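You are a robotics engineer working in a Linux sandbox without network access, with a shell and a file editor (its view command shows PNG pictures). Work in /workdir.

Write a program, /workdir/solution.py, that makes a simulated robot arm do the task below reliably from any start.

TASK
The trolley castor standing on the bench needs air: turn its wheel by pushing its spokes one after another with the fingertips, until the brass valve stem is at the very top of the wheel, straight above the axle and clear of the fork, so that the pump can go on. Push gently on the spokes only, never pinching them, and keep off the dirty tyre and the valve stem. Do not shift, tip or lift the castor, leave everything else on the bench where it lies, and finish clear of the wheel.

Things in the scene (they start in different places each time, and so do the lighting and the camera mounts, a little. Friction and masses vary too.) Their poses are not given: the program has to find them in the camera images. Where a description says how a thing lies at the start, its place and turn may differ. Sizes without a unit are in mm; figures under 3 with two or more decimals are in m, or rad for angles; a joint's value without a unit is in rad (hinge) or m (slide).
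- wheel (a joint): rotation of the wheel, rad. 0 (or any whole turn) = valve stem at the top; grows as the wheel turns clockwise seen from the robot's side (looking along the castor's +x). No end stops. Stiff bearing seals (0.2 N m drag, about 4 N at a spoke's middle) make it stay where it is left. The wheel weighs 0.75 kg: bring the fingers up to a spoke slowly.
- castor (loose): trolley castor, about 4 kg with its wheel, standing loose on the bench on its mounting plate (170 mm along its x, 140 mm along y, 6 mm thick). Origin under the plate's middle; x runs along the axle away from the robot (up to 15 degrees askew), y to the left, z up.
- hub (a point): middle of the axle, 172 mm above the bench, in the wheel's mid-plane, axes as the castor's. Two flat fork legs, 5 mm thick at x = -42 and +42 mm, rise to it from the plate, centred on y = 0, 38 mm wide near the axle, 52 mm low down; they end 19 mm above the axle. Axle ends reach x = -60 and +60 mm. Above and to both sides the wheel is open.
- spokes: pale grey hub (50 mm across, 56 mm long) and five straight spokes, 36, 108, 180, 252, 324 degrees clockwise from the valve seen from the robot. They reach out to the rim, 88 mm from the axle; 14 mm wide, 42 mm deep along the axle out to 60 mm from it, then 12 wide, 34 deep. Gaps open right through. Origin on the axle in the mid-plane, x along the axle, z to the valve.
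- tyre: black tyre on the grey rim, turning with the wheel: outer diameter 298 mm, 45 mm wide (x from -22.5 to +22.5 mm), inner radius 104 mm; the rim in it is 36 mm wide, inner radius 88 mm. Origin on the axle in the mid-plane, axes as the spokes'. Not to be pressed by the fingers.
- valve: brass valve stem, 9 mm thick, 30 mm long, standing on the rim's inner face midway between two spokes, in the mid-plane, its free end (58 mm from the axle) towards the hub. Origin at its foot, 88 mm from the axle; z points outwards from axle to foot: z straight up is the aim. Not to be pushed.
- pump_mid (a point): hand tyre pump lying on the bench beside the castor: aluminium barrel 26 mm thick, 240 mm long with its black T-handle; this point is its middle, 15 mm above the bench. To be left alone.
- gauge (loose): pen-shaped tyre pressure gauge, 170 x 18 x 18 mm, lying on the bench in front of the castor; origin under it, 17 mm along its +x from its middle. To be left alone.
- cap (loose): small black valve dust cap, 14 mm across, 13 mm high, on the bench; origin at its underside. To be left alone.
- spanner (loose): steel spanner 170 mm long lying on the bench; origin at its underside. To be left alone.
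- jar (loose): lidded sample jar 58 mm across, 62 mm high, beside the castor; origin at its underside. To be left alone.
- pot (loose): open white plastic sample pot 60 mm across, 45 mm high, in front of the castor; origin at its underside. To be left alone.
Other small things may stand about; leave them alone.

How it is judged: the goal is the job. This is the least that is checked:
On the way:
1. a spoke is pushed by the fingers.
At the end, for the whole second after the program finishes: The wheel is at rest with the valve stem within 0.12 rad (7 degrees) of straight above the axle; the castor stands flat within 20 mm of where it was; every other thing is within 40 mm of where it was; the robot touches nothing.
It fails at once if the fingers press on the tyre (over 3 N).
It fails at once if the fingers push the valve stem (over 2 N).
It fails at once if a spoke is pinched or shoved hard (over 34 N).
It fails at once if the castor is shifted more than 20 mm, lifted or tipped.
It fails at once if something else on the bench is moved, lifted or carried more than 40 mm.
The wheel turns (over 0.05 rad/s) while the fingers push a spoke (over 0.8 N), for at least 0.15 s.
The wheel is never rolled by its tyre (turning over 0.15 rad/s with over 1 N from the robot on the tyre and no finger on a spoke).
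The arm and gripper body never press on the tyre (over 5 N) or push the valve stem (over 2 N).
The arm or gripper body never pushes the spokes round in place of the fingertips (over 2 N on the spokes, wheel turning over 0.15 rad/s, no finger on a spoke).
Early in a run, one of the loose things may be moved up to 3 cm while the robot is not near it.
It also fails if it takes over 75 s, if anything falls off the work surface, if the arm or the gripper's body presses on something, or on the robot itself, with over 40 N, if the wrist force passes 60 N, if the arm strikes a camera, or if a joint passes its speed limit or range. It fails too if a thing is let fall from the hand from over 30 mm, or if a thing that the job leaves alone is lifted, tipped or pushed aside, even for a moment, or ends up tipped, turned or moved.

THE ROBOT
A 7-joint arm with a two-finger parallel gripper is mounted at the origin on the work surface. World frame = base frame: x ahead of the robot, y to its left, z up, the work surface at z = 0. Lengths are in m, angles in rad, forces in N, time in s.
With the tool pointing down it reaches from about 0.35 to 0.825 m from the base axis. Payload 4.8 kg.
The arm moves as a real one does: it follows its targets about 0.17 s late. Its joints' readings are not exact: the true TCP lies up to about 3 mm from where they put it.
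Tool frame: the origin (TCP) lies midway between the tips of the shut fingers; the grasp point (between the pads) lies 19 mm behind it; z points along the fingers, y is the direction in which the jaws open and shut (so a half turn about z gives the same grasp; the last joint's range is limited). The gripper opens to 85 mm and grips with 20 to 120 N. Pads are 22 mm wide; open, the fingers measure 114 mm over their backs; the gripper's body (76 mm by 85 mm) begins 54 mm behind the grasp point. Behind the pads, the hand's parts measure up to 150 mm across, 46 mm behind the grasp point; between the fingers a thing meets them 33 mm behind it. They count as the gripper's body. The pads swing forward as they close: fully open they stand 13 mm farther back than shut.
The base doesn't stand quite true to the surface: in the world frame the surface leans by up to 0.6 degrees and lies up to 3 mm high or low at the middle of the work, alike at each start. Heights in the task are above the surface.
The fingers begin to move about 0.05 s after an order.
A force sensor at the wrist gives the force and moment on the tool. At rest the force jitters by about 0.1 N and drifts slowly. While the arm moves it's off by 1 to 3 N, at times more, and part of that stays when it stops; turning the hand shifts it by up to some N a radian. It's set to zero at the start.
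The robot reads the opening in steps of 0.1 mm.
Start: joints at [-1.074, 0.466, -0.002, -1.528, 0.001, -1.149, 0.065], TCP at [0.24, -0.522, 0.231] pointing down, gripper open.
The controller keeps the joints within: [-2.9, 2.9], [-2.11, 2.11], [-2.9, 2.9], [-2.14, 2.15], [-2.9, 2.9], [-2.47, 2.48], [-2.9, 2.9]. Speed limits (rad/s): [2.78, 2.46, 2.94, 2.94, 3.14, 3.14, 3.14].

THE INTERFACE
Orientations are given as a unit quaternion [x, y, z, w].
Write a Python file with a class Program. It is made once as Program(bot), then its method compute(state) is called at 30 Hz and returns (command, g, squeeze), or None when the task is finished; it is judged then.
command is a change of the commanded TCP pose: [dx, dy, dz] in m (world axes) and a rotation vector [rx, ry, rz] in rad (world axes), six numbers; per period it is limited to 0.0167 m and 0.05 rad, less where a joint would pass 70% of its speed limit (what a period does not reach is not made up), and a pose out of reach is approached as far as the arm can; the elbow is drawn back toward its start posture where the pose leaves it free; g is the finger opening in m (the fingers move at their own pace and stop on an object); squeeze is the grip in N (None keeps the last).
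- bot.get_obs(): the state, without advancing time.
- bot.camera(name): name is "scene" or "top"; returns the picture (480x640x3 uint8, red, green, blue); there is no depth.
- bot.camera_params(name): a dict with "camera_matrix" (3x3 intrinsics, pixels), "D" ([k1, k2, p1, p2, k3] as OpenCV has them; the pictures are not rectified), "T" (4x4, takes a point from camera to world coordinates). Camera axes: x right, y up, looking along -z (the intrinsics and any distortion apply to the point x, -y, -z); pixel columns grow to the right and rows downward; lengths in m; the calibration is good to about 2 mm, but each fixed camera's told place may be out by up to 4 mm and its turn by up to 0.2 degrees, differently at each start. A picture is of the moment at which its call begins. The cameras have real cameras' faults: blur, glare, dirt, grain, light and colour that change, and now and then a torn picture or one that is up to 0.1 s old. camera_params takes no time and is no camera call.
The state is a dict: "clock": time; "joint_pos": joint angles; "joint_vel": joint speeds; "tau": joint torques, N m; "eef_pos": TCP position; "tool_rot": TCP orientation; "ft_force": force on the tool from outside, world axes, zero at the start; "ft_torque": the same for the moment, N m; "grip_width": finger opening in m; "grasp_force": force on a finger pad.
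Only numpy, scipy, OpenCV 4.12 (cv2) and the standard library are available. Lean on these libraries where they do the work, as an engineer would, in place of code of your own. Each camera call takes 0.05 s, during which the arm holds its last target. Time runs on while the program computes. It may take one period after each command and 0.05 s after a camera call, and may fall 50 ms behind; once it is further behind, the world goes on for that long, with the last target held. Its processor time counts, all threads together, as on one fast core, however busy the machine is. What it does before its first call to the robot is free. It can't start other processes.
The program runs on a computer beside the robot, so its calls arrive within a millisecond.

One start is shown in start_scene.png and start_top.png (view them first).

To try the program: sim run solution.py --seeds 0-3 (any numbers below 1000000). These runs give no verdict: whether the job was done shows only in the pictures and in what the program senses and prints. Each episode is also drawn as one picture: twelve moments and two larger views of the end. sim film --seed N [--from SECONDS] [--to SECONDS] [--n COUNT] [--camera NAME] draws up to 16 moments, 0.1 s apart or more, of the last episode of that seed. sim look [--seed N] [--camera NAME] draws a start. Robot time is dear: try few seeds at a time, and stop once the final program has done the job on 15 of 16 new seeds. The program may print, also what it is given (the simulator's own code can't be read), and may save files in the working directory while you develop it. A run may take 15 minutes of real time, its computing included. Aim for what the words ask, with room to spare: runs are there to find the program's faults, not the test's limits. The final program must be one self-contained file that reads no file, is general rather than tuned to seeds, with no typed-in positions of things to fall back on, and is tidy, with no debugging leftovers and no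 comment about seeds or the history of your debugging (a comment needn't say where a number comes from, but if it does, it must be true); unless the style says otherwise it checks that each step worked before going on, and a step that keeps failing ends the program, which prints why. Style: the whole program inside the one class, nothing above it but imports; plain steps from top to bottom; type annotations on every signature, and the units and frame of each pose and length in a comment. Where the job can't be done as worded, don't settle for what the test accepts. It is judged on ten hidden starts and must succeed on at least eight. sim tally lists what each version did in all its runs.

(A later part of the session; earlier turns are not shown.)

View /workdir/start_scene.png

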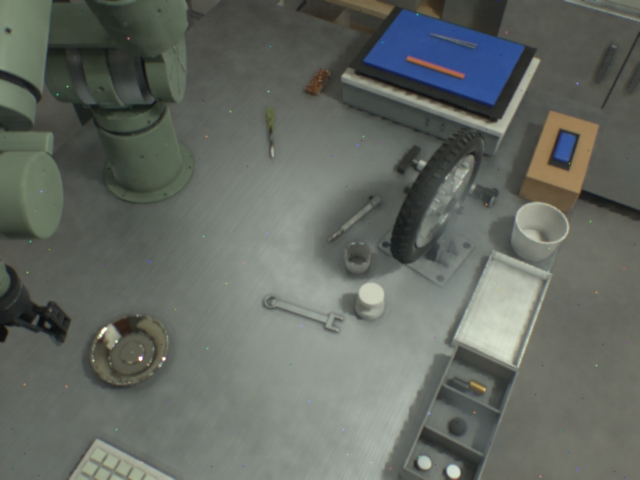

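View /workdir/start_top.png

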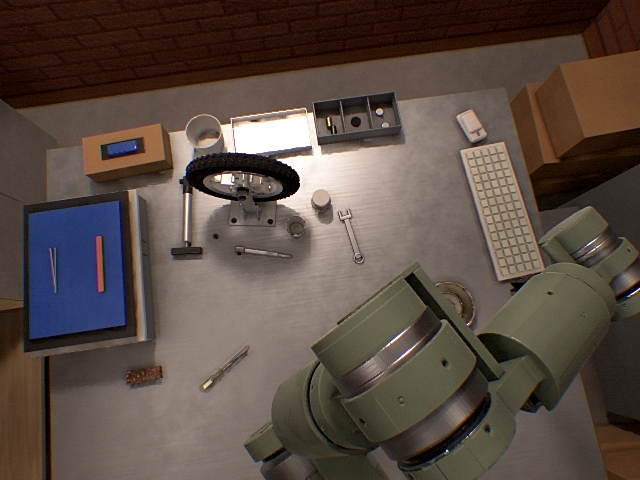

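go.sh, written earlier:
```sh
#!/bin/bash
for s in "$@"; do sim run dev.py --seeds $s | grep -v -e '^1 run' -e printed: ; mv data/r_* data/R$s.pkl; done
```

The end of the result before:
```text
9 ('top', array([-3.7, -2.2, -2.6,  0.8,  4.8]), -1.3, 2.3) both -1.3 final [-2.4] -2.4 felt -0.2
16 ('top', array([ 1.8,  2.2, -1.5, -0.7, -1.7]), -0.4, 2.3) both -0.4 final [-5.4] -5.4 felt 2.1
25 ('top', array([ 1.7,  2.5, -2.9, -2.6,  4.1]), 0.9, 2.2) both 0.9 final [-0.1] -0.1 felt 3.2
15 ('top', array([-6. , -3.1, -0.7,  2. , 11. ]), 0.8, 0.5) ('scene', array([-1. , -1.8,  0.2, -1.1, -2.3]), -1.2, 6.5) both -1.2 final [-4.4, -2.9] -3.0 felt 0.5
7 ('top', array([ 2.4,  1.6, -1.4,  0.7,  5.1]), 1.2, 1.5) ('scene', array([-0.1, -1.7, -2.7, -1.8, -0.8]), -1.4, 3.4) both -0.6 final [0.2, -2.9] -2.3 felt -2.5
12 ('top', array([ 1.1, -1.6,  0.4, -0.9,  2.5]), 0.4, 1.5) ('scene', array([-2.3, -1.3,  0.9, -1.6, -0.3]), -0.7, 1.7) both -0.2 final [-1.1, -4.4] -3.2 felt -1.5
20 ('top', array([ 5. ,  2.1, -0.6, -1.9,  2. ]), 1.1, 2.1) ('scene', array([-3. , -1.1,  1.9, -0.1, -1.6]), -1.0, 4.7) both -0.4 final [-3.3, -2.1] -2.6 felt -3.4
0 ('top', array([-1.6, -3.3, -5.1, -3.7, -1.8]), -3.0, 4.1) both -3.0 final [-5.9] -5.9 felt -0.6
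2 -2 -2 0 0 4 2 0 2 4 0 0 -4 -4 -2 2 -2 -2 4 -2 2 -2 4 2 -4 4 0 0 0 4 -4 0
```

```bash
cd /workdir && cat solution.py && cat mkdev.py go.sh fin.py ov.py
```

```text
from typing import Any, Generator, Iterator

import cv2
import numpy as np
from scipy.ndimage import gaussian_filter1d, map_coordinates
from scipy.optimize import brentq, least_squares
from scipy.spatial.transform import Rotation


class Program:
    """Turns a castor's wheel, spoke by spoke, until its valve stem is at the top.

    The shut fingers lean in from one side and push one spoke after another downwards. The deep
    spokes mostly hide the valve, so it is found by comparing pictures taken one spoke apart:
    the only gap that looks different is the one that the brass tints yellow.

    Lengths are in m, angles in rad, forces in N, times in s. Frames:
      world   the robot's base.
      castor  origin in the middle of the axle, x along the axle away from the robot, z up.
      pose    the castor frame in the world, as [x, y, z, yaw].
      place   the nib (the middle of the fingertips' edge that reaches farthest into the wheel)
              in the castor frame, as [x, radius, angle].
    The wheel's rotation counts clockwise from the top, seen from the robot. Angles of the nib and
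    of the pushed spoke count from the top towards the hand's side.
    """

    CAMERAS = ("top", "scene")
    PERIOD = 1 / 30
    AXLE = np.array([1.0, 0.0, 0.0])  # castor frame
    HUB_HEIGHT = 0.172  # m, world
    PITCH = 2 * np.pi / 5  # rad between spokes

    SHOULDER = np.array([0.0, 0.0, 0.347])  # m, world
    HAND_LENGTH = 0.366  # m from the wrist to the TCP
    # For the hand on the right (1) and on the left (-1) of the wheel:
    WRIST_RANGE = {1: (0.428, 0.79), -1: (0.482, 0.79)}  # m from the shoulder, as the elbow allows
    WRIST_RISE = {1: 0.055, -1: 0.145}  # m above the fingertips, to clear the things on the bench
    BEST_LEAN = {1: 47, -1: 53}  # degrees between the fingers and the axle
    PAD_WIDTH = 0.022  # m, along tool x
    TIP_HALF, BACK_HALF = 0.007, 0.013  # m along tool y: a shut finger at its tip, and behind it

    FACE_X = -0.017  # m, castor frame: the near face of a spoke's outer part
    PUSH_X = -0.012  # m, castor frame: the nib overlaps the spokes but stops short of the valve
    CLEAR_X = -0.030  # m, castor frame: the nib is clear of the spokes
    STOPS = np.radians([63, 76, 89, 102, 122])  # the pushed spoke's angles at which to look
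    FIRST_SPOKE = np.radians(80)  # the job starts with the spoke nearest to this angle
    GOAL = np.radians(108)  # with the valve at the top, a spoke stands at this angle
    TOP_GAP = 4  # the gap then at the top, counted onwards from the fingers' own
    SLIPS = np.radians(np.arange(-14, 14.1))  # tried differences, seen minus felt spoke angle
    SURE = 3.5  # the lead, in standard deviations, that settles which gap holds the valve
    LAST_LOOK = 46.5  # s; the time after this is needed to bring the valve up

    class Missed(Exception):
        """The fingers did not meet a spoke where one was expected."""

    def __init__(self, bot: Any) -> None:
        self.bot = bot
        self.lens = {name: bot.camera_params(name) for name in self.CAMERAS}
        self.shift = {name: np.zeros(2) for name in self.CAMERAS}  # px, calibration corrections
        self.depth_fix = 0.0  # m along the axle, felt minus seen position of the wheel
        self.spoke = 0.0  # rad: the angle of the spoke being pushed
        self.spots: dict = {}  # (camera, stop) -> points on the wheel and their gaps' weights
        self.tints: dict = {}  # (camera, stop) -> {stroke: yellowness at those points}
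        self.slip_scores = np.zeros(len(self.SLIPS))
        self.early: list[float] = []  # rad: where each next spoke was felt, less where expected
        self.stroke = 0  # spokes pushed past so far
        self.lead = 0.0  # standard deviations by which the likeliest gap leads
        self.place = None  # where the nib is told to be, once the hand is at the wheel
        self.rest_force = None  # N, world: the wrist's reading with the hand free
        self.opening = 0.0  # m
        self.steps = self.run()

    def compute(self, state: dict) -> tuple[np.ndarray, float, float] | None:
        self.state = state
        command = next(self.steps, None)
        return None if command is None else (command, self.opening, 20.0)

    # ---- The job ----

    def run(self) -> Iterator[np.ndarray]:
        self.target = np.array(self.state["eef_pos"])  # m, world: the commanded TCP
        self.target_rotation = Rotation.from_quat(self.state["tool_rot"])
        try:
            self.find_castor()
            self.plan_hand((1, -1))
            self.find_spoke(self.FIRST_SPOKE)
            yield from self.swing_round()
            yield from self.lean_in()
            if self.castor_was_moved():
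                self.plan_hand((self.side,))
                self.find_spoke(self.FIRST_SPOKE)
                yield from self.lean_in()
            yield from self.turn_wheel()
            yield from self.withdraw()
            self.check_result()
        except RuntimeError as error:
            print(f"Stopped: {error}.")
            yield from self.withdraw()

    def turn_wheel(self) -> Iterator[np.ndarray]:
        """Pushes spokes until the valve is up. After a miss, finds the wheel afresh and goes on."""
        for _ in range(4):
            try:
                yield from self.feel_depth()
                while not (yield from self.push_one_spoke()):
                    if self.state["clock"] > 67.5:
                        raise RuntimeError("no time is left to bring the valve up")
                return
            except self.Missed as error:
                print(f"Missed a spoke: {error}.")
                yield from self.leave_gap()
                yield from self.wait(0.3)
                self.follow_castor()
                self.find_spoke(self.spoke)
                self.depth_fix = 0.0
        raise RuntimeError("the fingers keep missing the spokes")

    def push_one_spoke(self) -> Generator[np.ndarray, None, bool]:
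        """One stroke. Returns True if it ended with the valve at the top."""
        yield from self.enter_gap()
        for stop, angle in enumerate(self.STOPS[:-1]):
            if angle > self.spoke + 0.03 and self.must_look():
                yield from self.push_to(angle)
                yield from self.look(stop)

        gap, self.lead = self.valve_gap()
        if gap == self.TOP_GAP and (self.lead > self.SURE or self.state["clock"] > self.LAST_LOOK - 5):
            yield from self.push_home()
            return True

        yield from self.push_to(self.STOPS[-1])
        if self.must_look():
            yield from self.look(len(self.STOPS) - 1)
        yield from self.leave_gap()
        self.follow_castor()
        self.spoke -= self.PITCH
        self.stroke += 1
        return False

    def push_home(self) -> Iterator[np.ndarray]:
        """Pushes the spoke to the goal, and makes up for what the arm falls short."""
        goal = self.GOAL - self.slip()
        yield from self.push_to(max(goal, self.spoke))
        yield from self.wait(0.35)
        short = goal - self.spoke_angle(self.nib())
        if short > 0.012:
            yield from self.push_to(self.spoke + short)
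            yield from self.wait(0.3)
        self.spoke = self.spoke_angle(self.nib())

    def must_look(self) -> bool:
        return self.state["clock"] < self.LAST_LOOK and (self.stroke < 3 or self.lead < 1.5 * self.SURE)

    def check_result(self) -> None:
        """Checks by touch and, more coarsely, by sight that a spoke stands at the goal."""
        expected = self.spoke + self.slip()
        self.find_spoke(expected)
        if abs(self.spoke - self.GOAL) > 0.2 or abs(expected - self.GOAL) > 0.12:
            raise RuntimeError("the wheel did not come to rest with the valve at the top")
        verdict = "Done" if self.lead > self.SURE else "Unsure, the valve was hard to see"
        print(f"{verdict}: valve {np.degrees(expected - self.GOAL):+.1f} degrees from the top "
              f"by estimate; its gap led by {self.lead:.1f} standard deviations.")

    # ---- Seeing the castor ----

    def picture(self, name: str, count: int) -> np.ndarray:
        """The mean of a few pictures."""
        return np.mean([self.bot.camera(name) for _ in range(count)], axis=0, dtype=np.float32)

    def search(self, images: dict, middle: np.ndarray, spread: list[float]) -> np.ndarray:
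        """The pose, within a spread [x, y, yaw] (m, rad, world), with the clearest dark outline."""
        greys = {name: cv2.GaussianBlur(np.log(image.mean(axis=2) + 8), (0, 0), 1.5)
                 for name, image in images.items()}
        moves = np.array([[x, y, 0] for x in np.arange(-spread[0], spread[0] + 1e-6, 0.01)
                          for y in np.arange(-spread[1], spread[1] + 1e-6, 0.01)])
        poses, scores = [], []
        for turn in np.arange(-spread[2], spread[2] + 1e-6, 0.08):
            pose = middle + [0, 0, 0, turn]
            contrast = np.zeros(len(moves))
            for name, grey in greys.items():
                points, outwards = self.outline(name, pose, 24, with_rim=False)
                points = points + (moves @ self.axes(pose))[:, None]
                outside, inside = (self.sample(grey, self.project(name, pose, points + reach * outwards))
                                   for reach in (0.011, -0.011))
                contrast += np.clip(outside - inside, -0.6, 0.6).mean(axis=1)
            poses.append(pose + np.append(moves[contrast.argmax()], 0))
            scores.append(contrast.max())
        return poses[np.argmax(scores)]

    def find_castor(self) -> None:
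        """Searches the bench ahead of the robot for the tyre, then fits its outline closely."""
        images = {name: self.picture(name, 4) for name in self.CAMERAS}
        self.pose = self.search(images, np.array([0.63, 0, self.HUB_HEIGHT, 0]), [0.17, 0.30, 0.72])

        # Each camera is a few mm out: take the middle and keep each one's offset in its picture.
        self.pose = top = self.fit_outline("top", images["top"], (6, 4, 3, 2, 2))
        scene = self.fit_outline("scene", images["scene"], (6, 4, 3, 2))
        if np.linalg.norm(top[:2] - scene[:2]) > 0.02 or abs(top[3] - scene[3]) > 0.035:
            scene = top  # the scene camera, which may see the tyre against shadow, is the weaker
        self.pose = self.first_pose = np.append(0.55 * top[:3] + 0.45 * scene[:3], top[3])
        for name, pose in zip(self.CAMERAS, (top, scene)):
            self.shift[name] = self.project(name, pose, np.zeros(3)) - self.project(name, self.pose, np.zeros(3))

    def castor_was_moved(self) -> bool:
        """Finds the castor afresh, in case someone moved it while the hand was on its way."""
        image = self.picture("top", 3)
        self.pose = self.search({"top": image}, self.pose, [0.05, 0.05, 0.24])
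        self.pose = self.fit_outline("top", image, (6, 4, 3, 2, 2))
        moved = np.linalg.norm((self.pose - self.first_pose) * [1, 1, 1, 0.15]) > 0.004
        self.first_pose = self.pose
        return bool(moved)

    def follow_castor(self) -> None:
        """Keeps up with the little that the castor creeps under the pushes."""
        self.pose = self.fit_outline("top", self.picture("top", 3), (3, 2))
        if np.linalg.norm(self.pose[:2] - self.first_pose[:2]) > 0.014:
            raise RuntimeError("the castor is sliding on the bench")

    def outline(self, name: str, pose: np.ndarray, count: int, with_rim: bool) -> tuple[np.ndarray, np.ndarray]:
        """Points on the tyre's edges as a camera sees them, and the way to their brighter side
        (m, castor frame)."""
        eye = self.eye(name, pose)
        angles = (np.arange(count) + 0.5) * 2 * np.pi / count
        out, around = self.radial(angles), self.radial(angles + np.pi / 2)
        ring, tube = 0.1302, 0.0204  # m: the radii of a torus with the knobbly tyre's outline
        core = ring * out
        across = self.unit(np.cross(around, eye - core))
        across *= np.sign((across * out).sum(axis=1, keepdims=True))
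        points, brighter = [core + tube * across], [across]
        # Seen edge-on, the tyre's two rounded ends need points of their own.
        for end in (1, -1):
            tip = ring * end * self.unit(np.cross(self.AXLE, eye))
            fan = Rotation.from_rotvec(np.outer(np.linspace(-1, 1, count // 8), self.unit(eye - tip)))
            across = fan.apply(end * self.unit(np.cross(self.AXLE, eye - tip)))
            points.append(ring * self.unit(across * [0, 1, 1]) + tube * across)
            brighter.append(across)
        if with_rim:  # the pale rim's border with the tyre
            rim = 0.1052 * out + np.sign(eye[0]) * 0.0174 * self.AXLE
            across = self.unit(np.cross(around, eye - rim))
            points.append(rim)
            brighter.append(-across * np.sign((across * out).sum(axis=1, keepdims=True)))
        return np.concatenate(points), np.concatenate(brighter)

    def fit_outline(self, name: str, image: np.ndarray, reaches: tuple[int, ...]) -> np.ndarray:
        """The pose that best fits the tyre's edges, sought within each reach (px) in turn."""
        grey = cv2.GaussianBlur(np.sqrt(image.mean(axis=2) + 8), (0, 0), 0.7)
        pose = self.pose
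        for reach in reaches:
            points, brighter = self.outline(name, pose, 72, self.face_in_view(name, pose))
            pixels = self.project(name, pose, points)
            normal = self.unit(self.project(name, pose, points + 0.001 * brighter) - pixels)
            offsets = np.arange(-reach, reach + 0.01, 0.125)
            line = pixels + offsets[:, None, None] * normal
            rise = self.sample(grey, line + normal / 2) - self.sample(grey, line - normal / 2)
            offset = offsets[rise.argmax(axis=0)]
            good = (rise.max(axis=0) > 0.15) & (abs(offset) < reach)
            if good.mean() < 0.3:
                raise RuntimeError(f"the {name} camera does not show the tyre")

            def misfit(values: np.ndarray) -> np.ndarray:
                moved = self.project(name, np.insert(values, 2, self.HUB_HEIGHT), points) - pixels
                return ((moved * normal).sum(axis=1) - offset)[good]

            fit = least_squares(misfit, pose[[0, 1, 3]], loss="cauchy", f_scale=0.6, x_scale=[1, 1, 8])
            pose = np.insert(fit.x, 2, self.HUB_HEIGHT)
        return pose

    # ---- Seeing the spokes and the valve ----

    def solid(self, points: np.ndarray, rotation: float) -> np.ndarray:
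        """Which points (m, castor frame) lie in the wheel, at this rotation, or in the fork."""
        depth, radius = abs(points[..., 0]), np.hypot(points[..., 1], points[..., 2])
        off = (self.clockwise(points) - rotation) % self.PITCH - self.PITCH / 2
        inner = radius * np.cos(off) < 0.060
        spokes = ((radius * abs(np.sin(off)) < np.where(inner, 0.007, 0.006))
                  & (depth < np.where(inner, 0.021, 0.017)) & (radius < 0.1))
        hub = (radius < 0.025) & (depth < 0.028)
< truncated lines 278-466 >
... friction offsets the sideways push, and grows outside the wheel to clear the fork."""
        radius = np.interp(angle, [0.5, 1.2, 2.0], [0.060, 0.052, 0.050]) + (self.PUSH_X - x) / 3
        return np.array([x, radius, angle])

    def point(self, place: np.ndarray) -> np.ndarray:
        """The nib (m, castor frame) at a place."""
        return place[0] * self.AXLE + place[1] * self.radial(self.side * place[2])

    def tcp(self, place: np.ndarray) -> np.ndarray:
        """The TCP (m, world) that puts the nib at a place."""
        local = self.point(place) + self.depth_fix * self.AXLE - self.PAD_WIDTH / 2 * self.across
        return self.pose[:3] + self.axes(self.pose) @ local

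    def wrist(self, place: np.ndarray) -> np.ndarray:
        """The wrist (m, world) with the nib at a place."""
        return self.tcp(place) - self.HAND_LENGTH * self.axes(self.pose) @ self.along

    def nib(self) -> np.ndarray:
        """Where the nib is now (m, castor frame)."""
        local = (self.state["eef_pos"] - self.pose[:3]) @ self.axes(self.pose)
        return local - self.depth_fix * self.AXLE + self.PAD_WIDTH / 2 * self.across

    def spoke_angle(self, nib: np.ndarray) -> float:
        """The angle of a spoke that the fingertips push, with the nib there (m, castor frame)."""
        back = np.linspace(0, self.PAD_WIDTH, 89)[:, None]
        down = self.radial(self.side * (self.lean_from + np.pi / 2))
        edges = np.concatenate([nib + self.TIP_HALF * down - back * self.across,
                                nib + self.BACK_HALF * down - (back + 0.002) * self.along])
        radius = np.hypot(edges[:, 1], edges[:, 2])
        inner = radius < 0.0604
        angles = self.side * self.clockwise(edges) + np.arcsin(np.where(inner, 0.007, 0.006) / radius)
        return float(np.max(angles[edges[:, 0] > np.where(inner, -0.021, self.FACE_X)], initial=-np.pi))

    def nib_angle(self, spoke: float) -> float:
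        """The nib's angle on the stroke that pushes a spoke to the given angle."""

        def miss(angle: float) -> float:
            return self.spoke_angle(self.point(self.on_arc(self.PUSH_X, angle))) - spoke

        return brentq(miss, spoke - 0.7, spoke, xtol=1e-4)

    # ---- Moving and feeling ----

    def step(self, position: np.ndarray, rotation: Rotation) -> np.ndarray:
        """The command that takes the target to this TCP pose (m, world)."""
        command = np.append(position - self.target, (rotation * self.target_rotation.inv()).as_rotvec())
        self.target, self.target_rotation = position, rotation
        return command

    def wait(self, seconds: float) -> Iterator[np.ndarray]:
        for _ in range(round(seconds / self.PERIOD)):
            yield np.zeros(6)

    def ramp(self, seconds: float) -> np.ndarray:
        count = max(2, round(seconds / self.PERIOD))
        return (1 - np.cos(np.pi * np.arange(1, count + 1) / count)) / 2

    def travel(self, position: np.ndarray, rotation: Rotation, seconds: float) -> Iterator[np.ndarray]:
        """Moves to a TCP pose (m, world) along a curve round the robot's base."""
        start, end = (np.array([np.arctan2(y, x), np.hypot(x, y), z]) for x, y, z in (self.target, position))
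        first = Rotation.from_euler("z", -start[0]) * self.target_rotation
        turn = (Rotation.from_euler("z", -end[0]) * rotation * first.inv()).as_rotvec()
        for share in self.ramp(seconds):
            bearing, reach, height = start + share * (end - start)
            swing = Rotation.from_euler("z", bearing)
            yield self.step(swing.apply([reach, 0, height]), swing * Rotation.from_rotvec(share * turn) * first)

    def hand(self) -> Rotation:
        """The tool's working orientation (world)."""
        tool = np.column_stack([self.across, np.cross(self.along, self.across), self.along])
        return Rotation.from_matrix(self.axes(self.pose) @ tool)

    def swing_round(self) -> Iterator[np.ndarray]:
        """Rises above the wheel's height and swings, pointing down, to the chosen side."""
        wrist = self.wrist(self.standoff)
        side_bearing = np.arctan2(wrist[1], wrist[0])
        for bearing in sorted({min(side_bearing, -0.8), side_bearing}):
            swing = bearing - np.arctan2(self.target[1], self.target[0])
            above = np.array([0.44 * np.cos(bearing), 0.44 * np.sin(bearing), 0.40])  # m, world
            seconds = max(1.1 if bearing <= -0.8 else 0.3, 1.5 * abs(swing))
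            yield from self.travel(above, Rotation.from_euler("z", swing) * self.target_rotation, seconds)

    def lean_in(self) -> Iterator[np.ndarray]:
        """Brings the hand to its working orientation, at a distance from the wheel."""
        for _ in range(3):
            turn = (self.hand() * self.target_rotation.inv()).magnitude()
            yield from self.travel(self.tcp(self.standoff), self.hand(), 0.7 + 0.9 * turn)
            yield from self.wait(0.4)
            position, rotation = np.array(self.state["eef_pos"]), Rotation.from_quat(self.state["tool_rot"])
            if np.linalg.norm(position - self.target) < 0.005 and (rotation * self.hand().inv()).magnitude() < 0.02:
                self.place = self.standoff
                return
            self.target, self.target_rotation = position, rotation
        raise RuntimeError("the hand did not reach its pose beside the wheel")

    def force(self) -> np.ndarray:
        """The force on the hand (N, castor frame)."""
        return (self.state["ft_force"] - self.rest_force) @ self.axes(self.pose)

    def resistance(self) -> float:
        """The force (N) with which the wheel resists the stroke."""
        return -self.force() @ self.radial(self.clockwise(self.nib()) + self.side * (np.pi / 2 + 0.2))

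    def go(self, place: np.ndarray) -> np.ndarray:
        """The command that takes the nib to a place close by."""
        if self.rest_force is not None and np.linalg.norm(self.force()) > 15:
            raise RuntimeError("the hand met more force than turning the wheel takes")
        self.place = place
        return self.step(self.tcp(place), self.target_rotation)

    def path(self, place: np.ndarray, seconds: float) -> np.ndarray:
        """The places, one for each period, on the way to the given one."""
        return self.place + self.ramp(seconds)[:, None] * (place - self.place)

    def move(self, place: np.ndarray, seconds: float) -> Iterator[np.ndarray]:
        for point in self.path(place, seconds):
            yield self.go(point)

    def tare(self, seconds: float) -> Iterator[np.ndarray]:
        readings = []
        for command in self.wait(seconds):
            yield command
            readings.append(self.state["ft_force"])
        self.rest_force = np.mean(readings[-5:], axis=0)

    def feel_depth(self) -> Iterator[np.ndarray]:
        """Touches a spoke's near face to learn exactly how deep the fingertips may go."""
        yield from self.move(np.array([self.FACE_X - 0.011, 0.072, self.spoke]), 1.0)
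        yield from self.tare(0.5)
        self.follow_castor()
        yield self.go(self.place)
        while self.force()[0] > -1.3:
            if self.place[0] > self.FACE_X + 0.010:
                raise self.Missed("its face was not felt")
            yield self.go(self.place + [0.006 * self.PERIOD, 0, 0])
        self.depth_fix += self.nib()[0] - self.FACE_X
        yield self.go(np.array([self.FACE_X - 0.003, 0.072, self.spoke]))
        yield from self.move(np.array([self.CLEAR_X, 0.072, self.spoke]), 0.3)

    def enter_gap(self) -> Iterator[np.ndarray]:
        """Dips the fingertips in behind the spoke and brings them up to it slowly."""
        touch = self.nib_angle(self.spoke)
        behind = touch - np.radians(12 if self.stroke else 16)
        yield from self.move(self.on_arc(self.CLEAR_X, behind), 0.7)
        yield from self.wait(0.1)
        for place in self.path(self.on_arc(self.PUSH_X, behind), 0.5):
            yield self.go(place)
            if self.force()[0] < -3:
                yield from self.move(self.on_arc(self.CLEAR_X, behind), 0.1)
                raise self.Missed("the way into the gap was blocked")
        while self.resistance() < 1.8:
            if self.place[2] > touch + np.radians(18) or self.force()[0] < -5:
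                raise self.Missed("its flank was not felt")
            yield self.go(self.on_arc(self.PUSH_X, self.place[2] + 0.33 * self.PERIOD))
        if self.stroke and np.isclose(self.spoke, self.STOPS[-1] - self.PITCH):
            self.early.append(self.spoke_angle(self.nib()) - self.spoke)
        self.spoke = self.spoke_angle(self.point(self.place))

    def push_to(self, spoke: float) -> Iterator[np.ndarray]:
        """Pushes the spoke on to an angle, checking that it is felt to resist."""
        sweep = spoke - self.spoke
        felt = []
        for place in self.path(self.on_arc(self.PUSH_X, self.nib_angle(spoke)), 0.22 + 1.0 * abs(sweep)):
            yield self.go(self.on_arc(self.PUSH_X, place[2]))
            felt.append(self.resistance())
        if sweep > 0.15 and np.mean(felt[-5:]) < 1.0:
            self.spoke += sweep / 2
            raise self.Missed("the fingertips slipped off it")
        self.spoke = spoke

    def leave_gap(self) -> Iterator[np.ndarray]:
        yield from self.wait(0.1)
        yield from self.move(self.place - [0, 0, np.radians(4)], 0.2)
        yield from self.move(self.on_arc(self.CLEAR_X, self.place[2] - np.radians(2)), 0.35)

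    def withdraw(self) -> Iterator[np.ndarray]:
        if self.place is not None and self.place[0] > -0.05:
            self.rest_force = None
            yield from self.leave_gap()
            yield from self.move(self.standoff, 0.9)
            self.opening = 0.01
            yield from self.wait(0.4)
import sys
s=open('solution.py').read().replace('class Program:','class Base:')
s+='''

import pickle,time
class Program(Base):
    FULL=%s
    def __init__(self,bot):
        super().__init__(bot); self.log=[]; self.views=[]; self.ev=[]
        if self.FULL: self.LAST_LOOK=70
    def valve_gap(self):
        g,l=super().valve_gap(); self.ev.append((self.stroke,g,round(float(l),1)))
        return (g,0) if self.FULL else (g,l)
    def picture(self,n,c):
        f=np.array([self.bot.camera(n) for _ in range(c)]); self.raw=getattr(self,'raw',{}); self.raw[n]=f; return f.mean(0,dtype='float32')
    def crop(self,ims):
        o={}
        for n,im in ims.items():
            c=self.project(n,self.pose,np.zeros(3)).astype(int)-[80,90];c=np.maximum(c,0); o[n]=(c,im[c[1]:c[1]+180,c[0]:c[0]+160].astype('float16'),self.raw[n][:,c[1]:c[1]+180,c[0]:c[0]+160].copy())
        return o
    def note_view(self,stop,felt,images):
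        self.views.append(dict(k=self.stroke,stop=stop,felt=felt,pose=self.pose.copy(),im=self.crop(images))); super().note_view(stop,felt,images)
    def enter_gap(self):
        if self.FULL and self.stroke>5: raise RuntimeError('enough')
        e=self.spoke; yield from super().enter_gap(); self.contacts=getattr(self,'contacts',[])+[round(float(np.degrees(self.spoke_angle(self.nib())-e)),1)]
    def check_result(self):
        self.final=dict(im=self.crop({n:self.picture(n,5) for n in self.CAMERAS}),felt=self.spoke,slip=self.slip()); super().check_result(); print('seen final',np.degrees(self.spoke-self.GOAL).round(1))
    def compute(self,state):
        c=super().compute(state)
        if self.place is not None and self.rest_force is not None: self.log.append(np.r_[state['clock'],self.force(),self.nib(),self.place,self.resistance(),state['joint_pos']])
        if c is None:
            print('pose',self.first_pose.round(3),'side',self.side,'lean',np.degrees(np.arccos(self.along[0])).round(),'depthfix %%.1f'%%(self.depth_fix*1000),'moved',((self.pose-self.first_pose)*[1000,1000,1000,57.3]).round(1),'slip',np.degrees(self.slip()).round(1),'contacts',getattr(self,'contacts',0))
            print(self.ev)
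            pickle.dump({k:getattr(self,k,None) for k in 'log views lens shift first_pose pose side along across lean_from final stroke depth_fix'.split()},open('data/r_%%d.pkl'%%(time.time()*1000),'wb'))
        return c
'''%(sys.argv[1])
open('dev.py','w').write(s)
#!/bin/bash
for s in "$@"; do sim run dev.py --seeds $s | grep -v -e '^1 run' -e printed: ; mv data/r_* data/R$s.pkl; done
import sys
from acc import *
tiles=[]
for i in sys.argv[1:]:
    p,V,g=loadR(int(i));L=np.array(g['log'])
    if not g['final']: print(i,'no final');continue
    f=g['final'];im={n:full(*x[:2]) for n,x in f['im'].items()};t=tread(p,p.pose,im['top'])
    est=p.side*(f['felt']+f['slip']-p.GOAL);e=est+np.angle(t*np.exp(-48j*(est+np.radians(3.75))))/48
    print(i,'side',p.side,'tread says %.1f deg (own estimate %.1f), strength %.1f'%(np.degrees(e),np.degrees(est),abs(t)),'q4 %.2f xmax %.1f'%(abs(L[:,14]).max(),L[L[:,7]==p.PUSH_X,4].max()*1e3))
    row=[]
    for n,w,h,k in(('top',55,30,5),('scene',35,60,2.5)):
        c=p.project(n,p.pose,np.zeros(3)).astype(int);a=im[n][c[1]-h:c[1]+h,c[0]-w:c[0]+w,::-1];a=cv2.resize(np.clip(a*190/np.percentile(a[h-10:h+10,w-15:w+15],90),0,255).astype('uint8'),None,fx=k,fy=k,interpolation=cv2.INTER_CUBIC);row.append(a)
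    tiles.append(np.hstack(row));cv2.putText(tiles[-1],i,(5,20),0,.7,(0,0,255),2)
tiles+=[tiles[0]*0]*(len(tiles)%2);cv2.imwrite('pics/a.png',np.vstack([np.hstack(tiles[k:k+2]) for k in range(0,len(tiles),2)]))
import sys
from acc import *
from scipy.spatial.transform import Rotation
rows=[]
for i in sys.argv[1:]:
    p,V,g=loadR(int(i));p.place=None;im={n:full(*x[:2]) for n,x in g['final']['im'].items()};row=[]
    for n,w,h,k in(('top',45,30,9),('scene',45,60,4.5)):
        sg=np.sign(p.eye(n,p.pose)[0]);up=np.array([[sg*.021,f*.007,z] if z<.06 else [sg*.017,f*.006,z] for f in(-1,1) for z in np.arange(.03,.088,.003)]+[[x,f*.007,.06] for f in(-1,1) for x in np.arange(-.02,.021,.003)])
        P=np.concatenate([Rotation.from_euler('x',a).apply(up) for a in np.radians(36+72*np.arange(5))]);P=P[p.visible(n,P,0)];Vv=np.array([[0,0,z] for z in np.arange(.058,.088,.004)])
        c=p.project(n,p.pose,np.array([sg*.015,0,0])).astype(int);a=im[n][c[1]-h:c[1]+h,c[0]-w:c[0]+w,::-1];a=cv2.resize(np.clip(a*190/np.percentile(a[h-10:h+10,w-15:w+15],90),0,255).astype('uint8'),None,fx=k,fy=k,interpolation=cv2.INTER_CUBIC);a0=a.copy()
        for Q,col in((P,(0,0,255)),(Vv,(0,255,0))):
            for u in p.project(n,p.pose,Q): cv2.circle(a,tuple(((u-c+[w+.5,h+.5])*k).astype(int)),1,col,-1)
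        row+=[a] if n=='top' else [a,a0]
    rows.append(np.hstack(row))
    ch=np.radians(np.arange(-20,21,2));print(i,(p.spoke_scores('top',im['top'],p.GOAL,ch)*100).astype(int))
    for m in range(5):
        W=[v for v in V if v['stop']==m];print('  ',m,[np.degrees(np.angle(tread(p,v['pose'],v['im']['top'])*np.exp(-48j*(p.side*(v['felt']-np.pi/5+(4-g['stroke']+v['k'])*p.PITCH)+np.radians(3.75))))/48*p.side).round(1).item() for v in W])
cv2.imwrite('pics/a.png',np.vstack(rows))
```

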